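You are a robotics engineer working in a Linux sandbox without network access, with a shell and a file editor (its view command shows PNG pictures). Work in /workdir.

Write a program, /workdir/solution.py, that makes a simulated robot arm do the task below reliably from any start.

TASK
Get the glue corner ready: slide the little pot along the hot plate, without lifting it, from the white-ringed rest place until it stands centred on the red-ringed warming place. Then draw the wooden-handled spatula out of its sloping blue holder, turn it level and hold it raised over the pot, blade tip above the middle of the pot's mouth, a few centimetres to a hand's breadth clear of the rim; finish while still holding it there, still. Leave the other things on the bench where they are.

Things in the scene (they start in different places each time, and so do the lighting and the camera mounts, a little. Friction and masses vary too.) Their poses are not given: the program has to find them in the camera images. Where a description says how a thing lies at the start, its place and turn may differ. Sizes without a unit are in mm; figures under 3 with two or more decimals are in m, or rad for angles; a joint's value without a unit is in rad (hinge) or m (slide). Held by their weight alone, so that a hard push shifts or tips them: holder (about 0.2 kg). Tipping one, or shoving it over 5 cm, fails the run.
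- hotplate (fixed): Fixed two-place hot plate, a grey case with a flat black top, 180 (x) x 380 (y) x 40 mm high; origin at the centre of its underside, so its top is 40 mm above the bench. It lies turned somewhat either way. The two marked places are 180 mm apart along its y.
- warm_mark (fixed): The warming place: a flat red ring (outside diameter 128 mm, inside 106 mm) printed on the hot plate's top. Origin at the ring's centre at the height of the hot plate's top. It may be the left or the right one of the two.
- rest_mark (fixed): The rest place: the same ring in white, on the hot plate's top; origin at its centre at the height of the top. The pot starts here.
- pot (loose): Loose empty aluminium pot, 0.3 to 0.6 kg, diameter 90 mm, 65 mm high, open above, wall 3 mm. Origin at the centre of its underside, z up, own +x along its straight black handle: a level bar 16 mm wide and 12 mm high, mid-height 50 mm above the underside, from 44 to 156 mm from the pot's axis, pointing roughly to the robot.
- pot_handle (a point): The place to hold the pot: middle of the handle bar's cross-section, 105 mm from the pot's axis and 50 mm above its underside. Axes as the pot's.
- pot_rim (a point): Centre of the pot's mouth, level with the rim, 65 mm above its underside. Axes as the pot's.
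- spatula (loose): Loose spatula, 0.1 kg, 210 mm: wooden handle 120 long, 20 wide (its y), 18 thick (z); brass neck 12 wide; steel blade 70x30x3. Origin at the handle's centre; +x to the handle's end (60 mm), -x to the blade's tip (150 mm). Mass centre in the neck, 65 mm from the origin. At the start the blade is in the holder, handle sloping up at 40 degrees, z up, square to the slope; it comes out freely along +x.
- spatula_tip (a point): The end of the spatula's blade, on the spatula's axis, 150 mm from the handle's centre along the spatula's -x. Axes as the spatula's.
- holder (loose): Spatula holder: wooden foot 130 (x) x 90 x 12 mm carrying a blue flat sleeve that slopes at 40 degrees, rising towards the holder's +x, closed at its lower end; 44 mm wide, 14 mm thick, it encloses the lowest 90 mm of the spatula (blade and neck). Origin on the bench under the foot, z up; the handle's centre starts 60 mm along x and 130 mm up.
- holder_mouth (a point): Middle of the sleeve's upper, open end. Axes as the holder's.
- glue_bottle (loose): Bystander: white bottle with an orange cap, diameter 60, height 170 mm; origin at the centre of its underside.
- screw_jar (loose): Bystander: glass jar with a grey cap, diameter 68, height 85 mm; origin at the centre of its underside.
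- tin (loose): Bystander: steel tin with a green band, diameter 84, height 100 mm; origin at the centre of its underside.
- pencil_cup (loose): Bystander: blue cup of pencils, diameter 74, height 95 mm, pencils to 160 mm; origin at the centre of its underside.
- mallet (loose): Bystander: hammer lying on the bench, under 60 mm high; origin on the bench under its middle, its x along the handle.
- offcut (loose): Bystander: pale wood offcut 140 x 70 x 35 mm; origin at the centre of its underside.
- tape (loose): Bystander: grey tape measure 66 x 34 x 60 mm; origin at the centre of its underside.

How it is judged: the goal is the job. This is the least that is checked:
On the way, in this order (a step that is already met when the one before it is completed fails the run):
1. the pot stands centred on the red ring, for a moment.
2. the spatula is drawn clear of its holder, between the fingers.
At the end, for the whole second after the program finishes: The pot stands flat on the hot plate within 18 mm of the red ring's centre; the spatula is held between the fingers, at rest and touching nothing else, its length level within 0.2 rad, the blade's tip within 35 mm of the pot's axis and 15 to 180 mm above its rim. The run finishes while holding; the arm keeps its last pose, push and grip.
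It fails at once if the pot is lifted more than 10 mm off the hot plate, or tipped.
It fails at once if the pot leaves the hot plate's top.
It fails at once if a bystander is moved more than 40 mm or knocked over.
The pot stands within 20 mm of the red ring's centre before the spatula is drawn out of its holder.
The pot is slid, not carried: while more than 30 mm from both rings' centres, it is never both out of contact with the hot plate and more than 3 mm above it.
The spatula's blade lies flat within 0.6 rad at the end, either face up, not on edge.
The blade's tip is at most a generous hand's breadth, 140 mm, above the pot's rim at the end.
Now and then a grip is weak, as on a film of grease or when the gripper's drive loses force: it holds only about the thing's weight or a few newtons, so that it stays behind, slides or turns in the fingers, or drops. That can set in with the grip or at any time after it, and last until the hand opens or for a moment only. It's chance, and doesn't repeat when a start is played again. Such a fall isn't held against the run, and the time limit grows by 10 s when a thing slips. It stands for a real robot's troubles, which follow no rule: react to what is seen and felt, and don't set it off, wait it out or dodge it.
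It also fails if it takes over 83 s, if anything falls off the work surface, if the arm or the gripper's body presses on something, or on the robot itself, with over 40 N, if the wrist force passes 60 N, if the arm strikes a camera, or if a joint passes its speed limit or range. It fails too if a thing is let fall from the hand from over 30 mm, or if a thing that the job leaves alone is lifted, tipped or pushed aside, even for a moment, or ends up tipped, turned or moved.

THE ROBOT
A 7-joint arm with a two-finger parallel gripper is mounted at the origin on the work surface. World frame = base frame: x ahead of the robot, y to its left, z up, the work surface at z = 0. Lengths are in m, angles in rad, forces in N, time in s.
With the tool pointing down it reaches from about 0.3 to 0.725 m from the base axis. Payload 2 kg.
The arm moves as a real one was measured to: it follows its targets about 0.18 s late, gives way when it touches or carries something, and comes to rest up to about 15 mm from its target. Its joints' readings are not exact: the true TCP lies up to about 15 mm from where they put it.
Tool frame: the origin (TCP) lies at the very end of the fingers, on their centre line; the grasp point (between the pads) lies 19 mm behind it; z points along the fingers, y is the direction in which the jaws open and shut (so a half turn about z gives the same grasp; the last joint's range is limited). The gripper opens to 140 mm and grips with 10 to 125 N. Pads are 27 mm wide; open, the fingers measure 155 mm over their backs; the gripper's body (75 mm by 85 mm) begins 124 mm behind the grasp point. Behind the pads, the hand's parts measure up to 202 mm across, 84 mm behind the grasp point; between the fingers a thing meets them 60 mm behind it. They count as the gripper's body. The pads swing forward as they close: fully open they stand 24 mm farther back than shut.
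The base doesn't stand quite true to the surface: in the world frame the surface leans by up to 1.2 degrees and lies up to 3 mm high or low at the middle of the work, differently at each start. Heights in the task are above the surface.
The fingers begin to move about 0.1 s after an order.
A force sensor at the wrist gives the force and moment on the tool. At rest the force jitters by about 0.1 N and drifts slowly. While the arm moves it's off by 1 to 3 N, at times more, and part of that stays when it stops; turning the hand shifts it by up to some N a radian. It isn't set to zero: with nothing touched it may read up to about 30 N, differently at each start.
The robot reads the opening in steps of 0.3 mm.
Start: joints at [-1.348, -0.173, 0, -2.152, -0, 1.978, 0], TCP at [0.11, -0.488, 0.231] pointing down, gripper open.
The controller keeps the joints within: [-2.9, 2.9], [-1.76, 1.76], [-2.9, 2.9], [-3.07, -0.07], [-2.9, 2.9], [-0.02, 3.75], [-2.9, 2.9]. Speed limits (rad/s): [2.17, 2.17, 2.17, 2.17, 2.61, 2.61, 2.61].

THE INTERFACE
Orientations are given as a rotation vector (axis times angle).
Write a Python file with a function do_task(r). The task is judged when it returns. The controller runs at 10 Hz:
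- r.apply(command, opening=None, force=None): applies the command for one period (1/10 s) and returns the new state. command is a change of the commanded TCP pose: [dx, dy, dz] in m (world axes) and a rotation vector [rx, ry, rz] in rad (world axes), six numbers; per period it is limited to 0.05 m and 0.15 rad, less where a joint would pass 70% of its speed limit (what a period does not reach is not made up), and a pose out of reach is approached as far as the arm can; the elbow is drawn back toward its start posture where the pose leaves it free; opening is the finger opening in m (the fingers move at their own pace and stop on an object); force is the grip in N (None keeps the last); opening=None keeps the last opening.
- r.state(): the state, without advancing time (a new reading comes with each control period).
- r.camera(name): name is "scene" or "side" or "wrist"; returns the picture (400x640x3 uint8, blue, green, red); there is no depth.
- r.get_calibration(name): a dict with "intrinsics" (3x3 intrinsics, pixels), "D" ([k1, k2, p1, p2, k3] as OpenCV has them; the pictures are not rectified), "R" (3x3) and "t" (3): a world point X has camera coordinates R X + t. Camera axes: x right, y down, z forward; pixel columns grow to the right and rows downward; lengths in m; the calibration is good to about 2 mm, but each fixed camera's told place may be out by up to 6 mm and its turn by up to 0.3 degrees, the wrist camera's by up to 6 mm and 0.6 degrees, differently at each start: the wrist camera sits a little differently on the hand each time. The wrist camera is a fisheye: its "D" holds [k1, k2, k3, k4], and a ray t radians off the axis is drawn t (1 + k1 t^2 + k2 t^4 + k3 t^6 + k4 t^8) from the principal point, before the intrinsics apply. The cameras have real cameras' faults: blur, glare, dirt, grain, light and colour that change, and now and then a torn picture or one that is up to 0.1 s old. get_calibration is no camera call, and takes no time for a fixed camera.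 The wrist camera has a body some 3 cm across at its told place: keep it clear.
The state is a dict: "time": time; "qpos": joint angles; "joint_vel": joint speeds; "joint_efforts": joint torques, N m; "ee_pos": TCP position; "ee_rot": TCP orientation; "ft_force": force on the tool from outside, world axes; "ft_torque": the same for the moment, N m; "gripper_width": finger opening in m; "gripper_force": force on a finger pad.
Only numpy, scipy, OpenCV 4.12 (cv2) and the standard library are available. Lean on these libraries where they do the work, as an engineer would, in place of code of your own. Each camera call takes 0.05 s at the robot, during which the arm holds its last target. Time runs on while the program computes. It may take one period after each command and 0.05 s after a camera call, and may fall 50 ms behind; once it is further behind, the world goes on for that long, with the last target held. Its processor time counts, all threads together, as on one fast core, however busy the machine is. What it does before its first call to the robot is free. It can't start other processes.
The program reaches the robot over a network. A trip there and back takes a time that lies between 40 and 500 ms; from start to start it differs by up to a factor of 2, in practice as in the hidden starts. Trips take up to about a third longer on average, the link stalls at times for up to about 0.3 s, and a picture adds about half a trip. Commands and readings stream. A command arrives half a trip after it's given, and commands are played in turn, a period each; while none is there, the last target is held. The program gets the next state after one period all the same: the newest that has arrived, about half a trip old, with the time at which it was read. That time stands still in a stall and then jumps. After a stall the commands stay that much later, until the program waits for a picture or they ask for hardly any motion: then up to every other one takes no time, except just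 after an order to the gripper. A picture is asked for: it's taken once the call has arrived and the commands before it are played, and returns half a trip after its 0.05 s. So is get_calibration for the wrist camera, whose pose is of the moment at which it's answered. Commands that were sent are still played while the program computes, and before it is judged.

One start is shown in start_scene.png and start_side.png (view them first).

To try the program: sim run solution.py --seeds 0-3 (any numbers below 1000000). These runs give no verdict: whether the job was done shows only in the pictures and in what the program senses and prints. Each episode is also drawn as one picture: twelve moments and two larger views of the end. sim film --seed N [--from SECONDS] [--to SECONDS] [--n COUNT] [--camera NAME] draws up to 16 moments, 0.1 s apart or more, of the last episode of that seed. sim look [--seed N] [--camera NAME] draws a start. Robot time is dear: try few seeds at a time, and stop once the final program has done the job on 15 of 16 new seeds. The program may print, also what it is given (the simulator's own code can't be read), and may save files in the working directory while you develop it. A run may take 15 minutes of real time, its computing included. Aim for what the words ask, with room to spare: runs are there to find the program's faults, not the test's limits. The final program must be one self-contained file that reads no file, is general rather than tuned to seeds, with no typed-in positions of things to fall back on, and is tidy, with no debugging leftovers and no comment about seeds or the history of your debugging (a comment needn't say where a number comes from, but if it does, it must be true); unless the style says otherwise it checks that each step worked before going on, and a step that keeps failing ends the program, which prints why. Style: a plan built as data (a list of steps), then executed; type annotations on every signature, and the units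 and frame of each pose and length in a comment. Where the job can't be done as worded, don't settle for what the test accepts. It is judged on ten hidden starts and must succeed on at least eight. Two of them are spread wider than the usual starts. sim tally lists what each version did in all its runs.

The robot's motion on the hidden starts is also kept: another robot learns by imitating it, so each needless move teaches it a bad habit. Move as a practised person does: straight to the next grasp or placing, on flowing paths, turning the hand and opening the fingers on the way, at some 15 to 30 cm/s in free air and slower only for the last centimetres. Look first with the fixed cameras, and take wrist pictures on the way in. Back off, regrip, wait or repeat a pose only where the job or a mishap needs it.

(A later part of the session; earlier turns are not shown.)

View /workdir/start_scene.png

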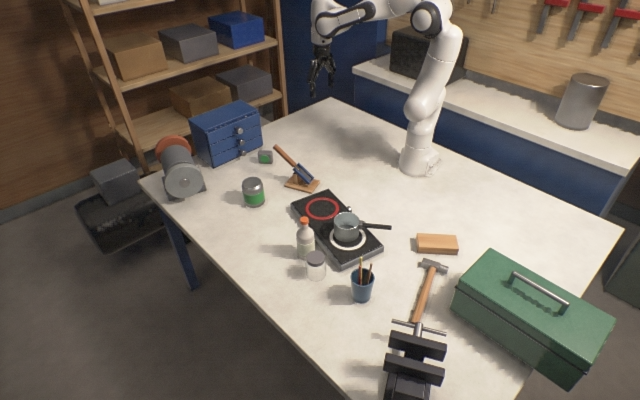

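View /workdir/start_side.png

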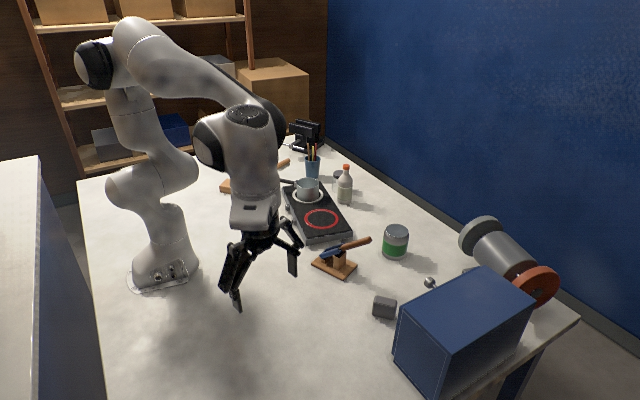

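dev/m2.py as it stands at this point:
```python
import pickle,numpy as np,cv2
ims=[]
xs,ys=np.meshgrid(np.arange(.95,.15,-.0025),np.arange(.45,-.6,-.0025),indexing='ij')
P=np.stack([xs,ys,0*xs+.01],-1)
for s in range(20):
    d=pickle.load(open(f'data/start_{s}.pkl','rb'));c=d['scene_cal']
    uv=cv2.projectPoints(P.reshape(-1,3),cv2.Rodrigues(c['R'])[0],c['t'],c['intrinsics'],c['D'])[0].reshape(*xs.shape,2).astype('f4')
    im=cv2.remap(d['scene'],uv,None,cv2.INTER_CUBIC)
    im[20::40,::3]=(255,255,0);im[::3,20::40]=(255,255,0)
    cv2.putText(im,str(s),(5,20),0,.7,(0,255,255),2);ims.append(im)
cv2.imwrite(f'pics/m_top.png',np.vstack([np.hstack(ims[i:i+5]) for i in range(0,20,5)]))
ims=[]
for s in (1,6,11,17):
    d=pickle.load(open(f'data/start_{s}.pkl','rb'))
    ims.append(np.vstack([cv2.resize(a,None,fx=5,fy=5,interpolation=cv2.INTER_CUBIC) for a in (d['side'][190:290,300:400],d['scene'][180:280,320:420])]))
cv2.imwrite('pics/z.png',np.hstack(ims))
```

```bash
cd /workdir; cat > dev/p1_vision.py <<'E'
"""Slide the pot onto the red ring, then draw the spatula and hold it level over the pot.

Units: m, rad, s and N; picture coordinates in px. A pose is a 4x4 matrix that takes a thing's own
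coordinates to the frame named beside it. "World" is the robot's base frame, "tool" the TCP frame.
"""
from __future__ import annotations

from collections.abc import Callable, Sequence
from typing import Any, NamedTuple

import cv2
import numpy as np
from scipy.interpolate import BSpline
from scipy.ndimage import maximum_filter
from scipy.spatial.transform import Rotation

Array = np.ndarray
Pose = np.ndarray
Vector = Sequence[float] | np.ndarray

PLATE_TOP = 0.040                    # m above the bench
RING_SPACING = 0.180                 # m between the rings' centres
POT_RADIUS, POT_HEIGHT = 0.045, 0.065  # m
POT_HANDLE = (0.105, 0.0, 0.050)     # m, pot frame: the place to hold it
SLOPE = np.radians(40.0)             # rad, of the holder's sleeve above level
SPATULA_TIP = (-0.150, 0.0, 0.0)     # m, spatula frame
PAD_DEPTH = 0.019                    # m from the TCP back to the grasp point, along tool z


class StepFailed(Exception):
    """A step did not reach its goal; the message says why."""


# ---------------------------------------------------------------- geometry

def pose(position: Vector = (0, 0, 0), rotvec: Vector = (0, 0, 0)) -> Pose:
    """Pose from a position (m) and a rotation vector (rad), both in the parent frame."""
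    result = np.eye(4)
    result[:3, :3] = cv2.Rodrigues(np.array(rotvec, float))[0]
    result[:3, 3] = position
    return result


def place(frame: Pose, points: Vector) -> Array:
    """Points (m) given in `frame`, expressed in its parent frame."""
    return np.asarray(points, float) @ frame[:3, :3].T + frame[:3, 3]


def shifted(frame: Pose, shift: Vector, turn: Vector = (0, 0, 0)) -> Pose:
    """`frame` moved by `shift` (m) and turned about its origin by `turn` (rad), in parent axes."""
    result = pose(frame[:3, 3] + shift, turn)
    result[:3, :3] = result[:3, :3] @ frame[:3, :3]
    return result


def difference(goal: Pose, start: Pose) -> Array:
    """Shift (m) and turn (rad), in parent axes, that take `start` to `goal`."""
    turn = Rotation.from_matrix(goal[:3, :3] @ start[:3, :3].T).as_rotvec()
    return np.r_[goal[:3, 3] - start[:3, 3], turn]


def heading(frame: Pose) -> float:
    """Direction (rad about the parent's z) of a frame's x axis."""
    return float(np.arctan2(frame[1, 0], frame[0, 0]))


def unit(vectors: Array) -> Array:
    return vectors / (np.linalg.norm(vectors, axis=-1, keepdims=True) + 1e-12)


def span(half: float, step: float) -> Array:
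    """Values `step` apart from -half to half, in the unit of the arguments."""
    return step * np.arange(-round(half / step), round(half / step) + 1)


SPATULA_IN_HOLDER = pose((0.060, 0.0, 0.130), (0.0, -SLOPE, 0.0))  # holder frame


# ---------------------------------------------------------------- shapes of the things
# A shape is a list of parts. Each part is outlined by a step in one colour channel: `sign` is +1
# where the part has more of that channel than its surroundings, -1 for less, 0 for either.

LIGHT, RED, WARM = range(3)


class Box(NamedTuple):
    frame: Pose    # of the box's centre, in the thing's frame
    size: Vector   # m, along the box's axes
    channel: int
    sign: int

    def outline(self, eye: Array, step: float) -> tuple[Array, Array, Array]:
        """Outline points `step` m apart, tangents and outward directions; all in the thing's frame."""
        half, axes = np.array(self.size) / 2, np.eye(3)
        local_eye = place(np.linalg.inv(self.frame), eye)
        rows = []
        for k in range(3):
            i, j = (k + 1) % 3, (k + 2) % 3
            count = max(1, round(2 * half[k] / step))
            along = ((np.arange(count) + 0.5) / count * 2 - 1)[:, None] * half[k] * axes[k]
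            for a, b in ((1, 1), (1, -1), (-1, 1), (-1, -1)):
                if (a * local_eye[i] > half[i]) != (b * local_eye[j] > half[j]):
                    out = a * axes[i] + b * axes[j]
                    rows.append(np.stack(np.broadcast_arrays(along + out * half, axes[k], out)))
        points, tangents, outward = np.concatenate(rows, axis=1) @ self.frame[:3, :3].T
        return points + self.frame[:3, 3], tangents, outward

    def hides(self, eye: Array, points: Array) -> Array:
        """Which points lie behind this part as seen from `eye` (m, the thing's frame)."""
        inverse, half = np.linalg.inv(self.frame), np.array(self.size) / 2
        start = place(inverse, eye)
        rays = place(inverse, points) - start + 1e-12
        low, high = (-half - start) / rays, (half - start) / rays
        enter, leave = np.minimum(low, high).max(axis=1), np.maximum(low, high).min(axis=1)
        return (enter < leave) & (enter < 1)


class Cylinder(NamedTuple):
    base: Vector    # m, centre of the underside in the thing's frame; the axis is along z
    radius: float   # m
    height: float   # m; 0 for a printed circle
    channel: int
    sign: int

    def outline(self, eye: Array, step: float) -> tuple[Array, Array, Array]:
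        """Outline points `step` m apart, tangents and outward directions; all in the thing's frame."""
        angles = np.linspace(0, 2 * np.pi, round(2 * np.pi * self.radius / step), endpoint=False)
        heights, upright = np.full(len(angles), self.height), np.zeros(len(angles), bool)
        dx, dy, _ = eye - self.base
        if self.height > 0 and np.hypot(dx, dy) > 1.5 * self.radius:
            toward, arc = np.arctan2(dy, dx), np.arccos(self.radius / np.hypot(dx, dy))
            foot = angles[np.cos(angles - toward) > np.cos(arc)]
            levels = np.arange(step / 2, self.height, step)
            angles = np.r_[angles, foot, np.repeat([toward - arc, toward + arc], len(levels))]
            heights = np.r_[heights, 0 * foot, levels, levels]
            upright = np.arange(len(angles)) >= len(angles) - 2 * len(levels)
        outward = np.c_[np.cos(angles), np.sin(angles), 0 * angles]
        tangents = np.where(upright[:, None], (0, 0, 1), np.cross((0, 0, 1), outward))
        return self.base + self.radius * outward + heights[:, None] * (0, 0, 1), tangents, outward

    def hides(self, eye: Array, points: Array) -> Array:
        """Which points lie behind this part as seen from `eye` (m, the thing's frame)."""
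        start, rays = points - self.base, eye - points
        to_top = (self.height - start[:, 2]) / rays[:, 2]
        nearest = -(start[:, :2] * rays[:, :2]).sum(1) / ((rays[:, :2] ** 2).sum(1) + 1e-12)
        passing = start + np.clip(nearest, 0, np.maximum(to_top, 0))[:, None] * rays
        return (self.height > 0) & (to_top > 0) & (np.hypot(*passing[:, :2].T) < self.radius)


Shape = Sequence[Box | Cylinder]


def ring(x: float, channel: int) -> list[Cylinder]:
    """A printed ring centred `x` m along its frame's x."""
    return [Cylinder((x, 0, 0), 0.064, 0.0, channel, 1), Cylinder((x, 0, 0), 0.053, 0.0, channel, -1)]


# Plate frame: origin at the red ring's centre, x toward the white ring, z up.
RED_RING = ring(0.0, RED)
RINGS = RED_RING + ring(RING_SPACING, LIGHT)
PLATE = RINGS + [Box(pose((RING_SPACING / 2, 0, -0.0205)), (0.380, 0.180, 0.039), LIGHT, -1)]
POT = [Cylinder((0, 0, 0), POT_RADIUS, POT_HEIGHT, LIGHT, 0),
       Box(pose((0.104, 0, 0.050)), (0.104, 0.016, 0.012), LIGHT, -1)]
SPATULA = [Box(pose(), (0.120, 0.020, 0.018), WARM, 1),
           Box(pose((-0.070, 0, 0)), (0.020, 0.012, 0.005), WARM, 1),
           Box(pose((-0.115, 0, 0)), (0.070, 0.030, 0.003), LIGHT, 0)]
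HOLDER = [Box(pose((0, 0, 0.006)), (0.130, 0.090, 0.012), WARM, 1),
          Box(SPATULA_IN_HOLDER @ pose((-0.107, 0, 0)), (0.094, 0.044, 0.014), WARM, -1)]
LOADED_HOLDER = HOLDER + [SPATULA[0]._replace(frame=SPATULA_IN_HOLDER)]
OPEN_PADS = [Box(pose((0, side * 0.0737, -0.054)), (0.027, 0.0075, 0.060), LIGHT, -1)
             for side in (-1, 1)]  # tool frame, gripper fully open


# ---------------------------------------------------------------- finding shapes in pictures

class Outline(NamedTuple):
    points: Array    # m, the thing's frame
    normals: Array   # outward unit vectors in the picture
    channels: Array
    signs: Array
    parts: Array     # index of each point's part in the shape


class Fit(NamedTuple):
    frame: Pose      # world
    support: Array   # for each part, the share of its outline that was found


class View:
    """One picture with its camera, in which shapes are searched for and fitted."""

    def __init__(self, picture: Array, lens: dict[str, Any], camera: Pose, fisheye: bool) -> None:
        self.camera = camera  # world
        self.intrinsics = np.array(lens["intrinsics"], float)
        self.distortion = np.array(lens["D"], float)
        self.fisheye = fisheye
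        # The pale bench fills much of the picture's middle and serves as the white reference.
        middle = picture[100:320:4, 160:480:4].reshape(-1, 3).astype(np.float32)
        brightness = middle.sum(axis=1)
        white = np.median(middle[brightness >= np.median(brightness)], axis=0) + 1.0
        mix = np.array([[1 / 3, 1 / 3, 1 / 3], [-0.3, -0.7, 1.0], [-1.0, 0.0, 1.0]]) / white
        self.channels = cv2.split(cv2.transform(picture.astype(np.float32), mix))
        self.gradients: dict[tuple[int, float], tuple[Array, float]] = {}

    def project(self, points: Array) -> Array:
        """Picture places (px) of world points (m)."""
        local = place(np.linalg.inv(self.camera), points).reshape(-1, 1, 3)
        local[..., 2] = np.maximum(local[..., 2], 0.01)
        model = cv2.fisheye if self.fisheye else cv2
        pixels = model.projectPoints(local, np.zeros(3), np.zeros(3), self.intrinsics, self.distortion)[0]
        return pixels.reshape(*points.shape[:-1], 2)

    def gradient(self, channel: int, blur: float) -> tuple[Array, float]:
        """A channel's gradient, as step heights at a scale of `blur` px, and the least that counts."""
        if (channel, blur) not in self.gradients:
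            smooth = cv2.GaussianBlur(self.channels[channel], (0, 0), blur)
            slope = cv2.merge([cv2.Sobel(smooth, -1, dx, 1 - dx, scale=2.5 * blur / 8) for dx in (1, 0)])
            noise = float(np.median(np.abs(slope[100:320:4, 160:480:4])))
            self.gradients[channel, blur] = slope, max(0.02, 4 * noise)
        return self.gradients[channel, blur]

    def outline(self, shape: Shape, frame: Pose, spacing: float) -> Outline:
        """The visible outline, a point every `spacing` px, of a shape at `frame` (world)."""
        eye = place(np.linalg.inv(frame), self.camera[:3, 3])
        step = spacing * float(np.linalg.norm(eye)) / self.intrinsics[0, 0]
        rows = []
        for index, part in enumerate(shape):
            edge = np.hstack(part.outline(eye, step))
            for other in shape:
                if other is not part:
                    edge = edge[~other.hides(eye, edge[:, :3])]
            rows.append(np.c_[edge, np.tile((part.channel, part.sign, index), (len(edge), 1))])
        points, tangents, outward, labels = np.split(np.vstack(rows), 4, axis=1)
        at, along, out = self.project(place(frame, points + 1e-4 * np.stack([0 * points, tangents, outward])))
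        normals = unit(along - at)[:, ::-1] * (1, -1)
        normals *= np.sign(((out - at) * normals).sum(axis=1))[:, None]
        return Outline(points, normals.astype(np.float32), *labels.T.astype(int))

    def response(self, edge: Outline, pixels: Array, blur: float, capped: bool) -> Array:
        """Strength of the expected step at trial places (px, one row per outline point)."""
        result = np.zeros(pixels.shape[:2], np.float32)
        for channel in np.unique(edge.channels):
            rows = edge.channels == channel
            slope, least = self.gradient(channel, blur)
            gx, gy = cv2.split(cv2.remap(slope, pixels[rows].astype(np.float32), None, cv2.INTER_LINEAR))
            nx, ny = edge.normals[rows].T[..., None]
            across, along = -(gx * nx + gy * ny), np.abs(gx * ny - gy * nx)
            either = edge.signs[rows] == 0
            across[either] = np.abs(across[either])
            strength = np.maximum(across - 0.5 * along, 0) / least
            result[rows] = strength / (2 + strength + along / least) if capped else strength
        return result

    def scores(self, shape: Shape, frame: Pose, shifts: Array, turns: Array, blur: float) -> Array:
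        """Match (0 to 1) for each turn of `frame` about the vertical (rad) and each shift (m, world)."""
        origins = frame[:3, 3] + shifts.reshape(-1, 3)
        probes = self.project(origins + 0.05 * np.r_[np.eye(3), -np.eye(3), np.zeros((1, 3))][:, None])
        local_maps = np.r_[(probes[:3] - probes[3:6]) / 0.1, probes[6:]]
        middle = np.argmin(np.linalg.norm(shifts.reshape(-1, 3), axis=1))
        local_maps = (local_maps - local_maps[:, middle, None]).reshape(4, -1).astype(np.float32)
        result = []
        for turn in turns:
            turned = shifted(frame, origins[middle] - frame[:3, 3], (0, 0, turn))
            edge = self.outline(shape, turned, 2.5 * blur)
            arms = np.c_[edge.points @ turned[:3, :3].T, np.ones(len(edge.points))].astype(np.float32)
            pixels = (arms @ local_maps).reshape(len(arms), -1, 2)
            pixels += self.project(place(turned, edge.points)).astype(np.float32)[:, None]
            result.append(self.response(edge, pixels, blur, True).mean(axis=0))
        return np.reshape(result, (len(turns), *shifts.shape[:-1]))

    def search(self, shape: Shape, frame: Pose, shifts: Array, turns: Array, blur: float) -> Pose:
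        """The best-matching pose (world) among those that `scores` tries."""
        return best_pose(self.scores(shape, frame, shifts, turns, blur), frame, shifts, turns)

    def fit(self, shape: Shape, start: Pose, freedom: Vector, reach: int) -> Fit:
        """Pull a shape from `start` (world) onto the edges within `reach` px of its outline.

        `freedom` is how far the pose may be out: a shift (m) and a turn (rad) in world axes.
        """
        frame, offsets = start, np.arange(-reach - 1, reach + 2)
        prior = np.diag(1 / np.maximum(freedom, 1e-6) ** 2)
        for widths in ((reach / 2, reach / 2, reach / 3, reach / 3, 1.5), (1.5, 1.5, 1.2, 1.0, 1.0, 1.0)):
            edge = self.outline(shape, frame, 5.0 if self.fisheye else 1.5)
            points = place(frame, edge.points)
            motions = [0 * points + axis for axis in np.eye(3)]
            motions += [np.cross(axis, points - frame[:3, 3]) for axis in np.eye(3)]
            pixels = self.project(points)
            jacobian = ((self.project(points + 1e-4 * np.array(motions)) - pixels) * edge.normals).sum(2).T / 1e-4
            profile = self.response(edge, pixels[:, None] + offsets[:, None] * edge.normals[:, None],
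                                    1.3 if self.fisheye else 0.9, False)
            before, here, after = profile[:, :-2], profile[:, 1:-1], profile[:, 2:]
            peaks = np.where((here >= before) & (here > after), here ** 2 / (here ** 2 + 1), 0)
            places = offsets[1:-1] + np.clip((after - before) / (2 * (2 * here - before - after) + 1e-6), -1, 1)
            moved, change = difference(frame, start), np.zeros(6)
            for width in widths:
                votes = peaks * np.exp(-0.5 * ((places - (jacobian @ change)[:, None]) / width) ** 2)
                total = votes.sum(axis=1)
                weights, targets = np.minimum(total, 1), (votes * places).sum(axis=1) / (total + 1e-9)
                change = np.linalg.solve(jacobian.T @ (weights[:, None] * jacobian) + 4 * prior,
                                         jacobian.T @ (weights * targets) - 4 * prior @ moved)
            frame = shifted(frame, change[:3], change[3:])
        inside = ((pixels > 0) & (pixels < self.channels[0].shape[::-1])).all(axis=1)
        counts = np.bincount(edge.parts, inside, len(shape))
        return Fit(frame, np.bincount(edge.parts, weights * inside, len(shape)) / np.maximum(counts, 5))


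def grid(xs: Array, ys: Array, axes: Pose = np.eye(4)) -> Array:
    """Shifts (m, world) by each of `xs` and `ys` (m) along the x and y of `axes` (world)."""
    return xs[:, None, None] * axes[:3, 0] + ys[None, :, None] * axes[:3, 1]


def best_pose(scores: Array, frame: Pose, shifts: Array, turns: Array) -> Pose:
    """`frame` (world) given the shift (m, world) and the turn about z (rad) that score highest."""
    turn, *cell = np.unravel_index(np.argmax(scores), scores.shape)
    return shifted(frame, shifts[tuple(cell)], (0, 0, turns[turn]))


ON_BENCH = (0.02, 0.02, 0.0, 0.0, 0.0, 0.2)  # m and rad, world axes: freedom of a standing thing
NO_TURN = np.zeros(1)
WORK_CENTRE = (0.52, 0.0, 0.0)               # m, world: middle of the arm's reach, where searches spread from
WORK_AREA = grid(span(0.27, 0.009), span(0.52, 0.009))  # m, world: shifts from WORK_CENTRE


def find_plate(view: View) -> Fit:
    """The hot plate anywhere in the work area: first its red ring, then its turn about that."""
    centre = shifted(pose(WORK_CENTRE), (0, 0, PLATE_TOP))
    red = view.search(RED_RING, centre, grid(span(0.27, 0.005), span(0.45, 0.005)), NO_TURN, 1.3)
    plate = view.search(PLATE, red, grid(span(0.004, 0.004), span(0.004, 0.004)), span(np.pi, 0.06), 1.3)
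    return view.fit(PLATE, plate, ON_BENCH, 4)


def find_pot(view: View, plate: Pose) -> Fit:
    """The pot anywhere on the hot plate (`plate`: world), its handle more or less toward the robot."""
    middle = place(plate, (RING_SPACING / 2, 0, 0))
    guess = pose(middle, (0, 0, np.arctan2(-middle[1], -middle[0])))
    pot = view.search(POT, guess, grid(span(0.135, 0.004), span(0.044, 0.004), plate), span(1.5, 0.06), 1.3)
    return view.fit(POT, pot, ON_BENCH, 3)


def find_holder(views: Sequence[View]) -> Fit:
    """The holder with the spatula in it, anywhere in the work area, from the fixed cameras together."""
    centre, turns = pose(WORK_CENTRE), span(np.pi, 0.2)
    scores = sum(maximum_filter(view.scores(LOADED_HOLDER, centre, WORK_AREA, turns, 2.0), (1, 3, 3))
                 for view in views)
    rough = best_pose(scores, centre, WORK_AREA, turns)
    near = grid(span(0.028, 0.004), span(0.028, 0.004))
    fits = [view.fit(LOADED_HOLDER, view.search(LOADED_HOLDER, rough, near, span(0.24, 0.08), 1.3), ON_BENCH, 3)
            for view in views]
    return max(fits, key=lambda fit: fit.support.sum())
E
cat > dev/util.py <<'E'
import pickle,numpy as np,cv2,sys,time,os
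sys.path.insert(0,'/workdir/dev')
from p1_vision import *
cv2.setNumThreads(1)
np.set_printoptions(precision=4,suppress=True,linewidth=160)
def cam(c):
    T=np.eye(4);T[:3,:3]=c['R'];T[:3,3]=c['t'];return np.linalg.inv(T)
def mkview(d,n): return View(d[n],d[n+'_cal'],cam(d[n+'_cal']),n=='wrist')
def draw(img,v,items,centre=None,half=(50,40),z=4):
    im=cv2.resize(img,None,fx=z,fy=z,interpolation=cv2.INTER_CUBIC)
    for sh,fr in items:
        e=v.outline(sh,fr,4 if v.fisheye else 2)
        for p in v.project(place(fr,e.points)): cv2.circle(im,tuple(int(a) for a in (p+.5)*z),1,(0,255,0),-1)
    if centre is None: return im
    c=v.project(np.array([centre]))[0]*z
    return cv2.getRectSubPix(im,(int(2*half[0]*z),int(2*half[1]*z)),(int(c[0]),int(c[1])))
def mont(ims,n,f):
    ims=ims+[0*ims[0]]*(-len(ims)%n)
    cv2.imwrite(f,np.vstack([np.hstack(ims[i:i+n]) for i in range(0,len(ims),n)]))
def xyh(T): return np.r_[T[:3,3],heading(T)]
E
cat > dev/t1.py <<'E'
from util import *
A=[];B=[];C=[]
for s in range(20):
    d=pickle.load(open(f'data/start_{s}.pkl','rb'))
    t0=time.process_time();v=mkview(d,'scene');w=mkview(d,'side')
    pl=find_plate(v);t1=time.process_time();po=find_pot(v,pl.frame);t2=time.process_time();h=find_holder([v,w]);t3=time.process_time()
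    print(s,xyh(pl.frame),pl.support.round(2),xyh(po.frame),po.support.round(2),xyh(h.frame),h.support.round(2),'%.2f %.2f %.2f'%(t1-t0,t2-t1,t3-t2))
    A.append(draw(d['scene'],v,[(PLATE,pl.frame),(POT,po.frame)],place(pl.frame,(.09,0,.02)),(66,50),3))
    B.append(draw(d['side'],w,[(LOADED_HOLDER,w.fit(LOADED_HOLDER,h.frame,ON_BENCH,5).frame)],place(h.frame,(.02,0,.07))))
    k=mkview(d,'wrist');T=pose(d['s1']['ee_pos'],d['s1']['ee_rot'])
    f=k.fit(OPEN_PADS,k.search(OPEN_PADS,T,grid(span(.01,.002),span(.01,.002),T),NO_TURN,3.),(.006,.006,.006,0,0,0),10)
    print('    pads',(np.linalg.inv(T)@f.frame)[:3,3],f.support)
    if s<4:C.append(draw(d['wrist'],k,[(OPEN_PADS,f.frame)],z=3)[650:1100])
mont(A,5,'pics/a.png');mont(B,5,'pics/b.png');mont(C,1,'pics/c.png')
E
OPENBLAS_NUM_THREADS=1 python3 dev/t1.py
```

View /workdir/pics/a.png

View /workdir/pics/b.png

View /workdir/pics/c.png

```text
0 [ 0.5939  0.3174  0.04   -1.5652] [0.78 0.   0.78 0.01 0.04] [ 0.6053  0.1391  0.04   -2.9948] [0.41 0.34] [ 0.5778 -0.1447 -0.     -0.2095] [0.48 0.06 0.58] 0.31 0.16 0.61
    pads [ 0.0068 -0.0083 -0.0016] [0.0231 0.3021]
1 [0.5193 0.2265 0.04   1.3423] [0.8  0.   0.31 0.15 0.07] [ 0.5713  0.264   0.04   -1.8025] [0.5  0.15] [ 0.5597 -0.2892 -0.     -0.1994] [0.43 0.03 0.81] 0.26 0.14 0.52
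    pads [ 0.005   0.011  -0.0027] [0.2691 0.0195]
2 [ 0.4278 -0.2792  0.04   -1.4388] [0.54 0.2  0.22 0.05 0.15] [ 0.4367 -0.4482  0.04    1.4759] [0.3  0.47] [ 0.408  -0.3117 -0.     -0.9248] [0.66 0.02 0.56] 0.21 0.10 0.49
    pads [ 0.0048 -0.0103 -0.0048] [0.1062 0.1756]
3 [ 0.5906  0.2774  0.04   -1.4185] [0.9  0.   0.74 0.02 0.01] [0.6199 0.0912 0.04   3.0069] [0.66 0.26] [ 0.4651 -0.3196 -0.     -1.1486] [0.8  0.01 0.6 ] 0.23 0.12 0.52
    pads [-0.0021  0.0114 -0.0007] [0.2442 0.0371]
4 [0.2977 0.3341 0.04   0.4106] [0.17 0.51 0.12 0.02 0.14] [0.4311 0.3365 0.04   2.7741] [0.29 0.27] [ 0.5277 -0.1991 -0.      0.2944] [0.5  0.01 0.78] 0.24 0.11 0.52
    pads [ 0.0085 -0.0004 -0.0023] [0.1556 0.1768]
5 [0.3037 0.3736 0.04   0.2396] [0.36 0.32 0.06 0.03 0.2 ] [ 0.4743  0.3723  0.04   -1.4313] [0.23 0.32] [ 0.5684 -0.2112 -0.     -0.1524] [0.67 0.32 0.34] 0.24 0.12 0.50
    pads [ 0.0051 -0.001  -0.002 ] [0.1486 0.1495]
6 [ 0.5183 -0.2582  0.04   -2.1874] [0.34 0.46 0.21 0.14 0.06] [ 0.5359 -0.2214  0.04    2.3026] [0.37 0.19] [ 0.497  -0.2891 -0.      0.0897] [0.43 0.06 0.86] 0.21 0.10 0.53
    pads [-0.0011  0.0094 -0.0044] [0.2538 0.0778]
7 [ 0.5967  0.1538  0.04   -1.6743] [0.81 0.01 0.53 0.03 0.06] [0.587  0.0012 0.04   3.0405] [0.65 0.45] [ 0.529  -0.3413 -0.     -1.1551] [0.38 0.19 0.67] 0.22 0.11 0.56
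    pads [ 0.0018  0.0093 -0.0052] [0.2454 0.0387]
8 [ 0.5189 -0.132   0.04    1.7769] [0.34 0.44 0.28 0.2  0.12] [0.5137 0.0948 0.04   1.7405] [0.57 0.21] [ 0.4981 -0.1652 -0.      0.0545] [0.44 0.04 0.78] 0.24 0.12 0.58
    pads [ 0.0023 -0.007  -0.0052] [0.0387 0.2399]
9 [ 0.607   0.0269  0.04   -1.3995] [0.74 0.01 0.23 0.17 0.16] [ 0.6155 -0.1222  0.04    1.9098] [0.36 0.43] [ 0.5177 -0.2177 -0.     -0.6935] [0.77 0.16 0.34] 0.26 0.13 0.58
    pads [ 0.0007  0.0065 -0.0031] [0.208  0.0365]
10 [ 0.488  -0.2695  0.04   -1.3857] [0.47 0.36 0.24 0.14 0.12] [ 0.5171 -0.2641  0.04    2.5758] [0.44 0.08] [ 0.4665 -0.3079 -0.     -0.3052] [0.53 0.02 0.68] 0.23 0.11 0.63
    pads [ 0.0043 -0.0054 -0.0017] [0.0707 0.2303]
11 [0.5125 0.0101 0.04   2.4176] [0.73 0.02 0.27 0.23 0.07] [0.5199 0.0158 0.04   2.2347] [0.37 0.11] [ 0.567  -0.1974 -0.      0.3063] [0.79 0.02 0.53] 0.26 0.14 0.66
    pads [ 0.0054 -0.0112 -0.0032] [0.1003 0.2083]
12 [ 0.5371 -0.2339  0.04   -1.1953] [0.23 0.52 0.29 0.08 0.11] [ 0.5524 -0.2228  0.04   -2.064 ] [0.41 0.37] [ 0.5033 -0.2623 -0.     -0.2068] [0.53 0.03 0.76] 0.27 0.14 0.65
    pads [ 0.0026 -0.0044 -0.0012] [0.0152 0.2642]
13 [0.3258 0.3699 0.04   0.323 ] [0.35 0.33 0.2  0.17 0.11] [ 0.4754  0.4374  0.04   -1.6925] [0.21 0.37] [ 0.5214 -0.2652 -0.     -0.2385] [0.49 0.05 0.65] 0.25 0.15 0.62
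    pads [ 0.0022  0.0046 -0.0055] [0.2652 0.0397]
14 [0.5534 0.0706 0.04   2.6823] [0.81 0.01 0.14 0.14 0.12] [0.5752 0.0703 0.04   2.3578] [0.4  0.13] [ 0.4205 -0.271  -0.     -0.5318] [0.76 0.21 0.28] 0.27 0.12 0.60
    pads [ 0.0031  0.0079 -0.0023] [0.2228 0.0845]
15 [0.4746 0.0526 0.04   1.0945] [0.85 0.02 0.71 0.04 0.03] [0.5462 0.2151 0.04   2.4447] [0.57 0.26] [ 0.551  -0.2082 -0.     -0.5625] [0.6  0.15 0.29] 0.25 0.12 0.61
    pads [ 0.0027 -0.0007 -0.0037] [0.0278 0.2391]
16 [0.5357 0.3046 0.04   0.7732] [0.88 0.   0.13 0.11 0.04] [ 0.5859  0.3393  0.04   -1.5048] [0.44 0.14] [ 0.5213 -0.1793 -0.     -0.0501] [0.76 0.01 0.5 ] 0.27 0.14 0.55
    pads [0.0083 0.0059 0.0032] [0.1939 0.0178]
17 [0.5788 0.0746 0.04   1.9854] [0.79 0.01 0.44 0.14 0.07] [ 0.5379  0.2656  0.04   -2.4768] [0.68 0.34] [ 0.4977 -0.1976 -0.     -0.1671] [0.53 0.03 0.77] 0.26 0.14 0.63
    pads [0.0059 0.0019 0.0013] [0.1832 0.1519]
18 [0.583  0.0483 0.04   1.5893] [0.73 0.02 0.8  0.01 0.03] [ 0.6258  0.2654  0.04   -1.9129] [0.53 0.24] [ 0.5344 -0.1581 -0.     -0.4185] [0.67 0.07 0.55] 0.28 0.15 0.62
    pads [ 0.004  -0.0102 -0.0058] [0.1098 0.2121]
19 [ 0.5437 -0.0408  0.04    1.3278] [0.79 0.01 0.72 0.01 0.02] [0.5902 0.1473 0.04   2.8136] [0.73 0.28] [ 0.4238 -0.2444 -0.     -0.58  ] [0.7  0.11 0.52] 0.27 0.14 0.53
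    pads [ 0.0002 -0.0078 -0.0004] [0.0357 0.2413]
```

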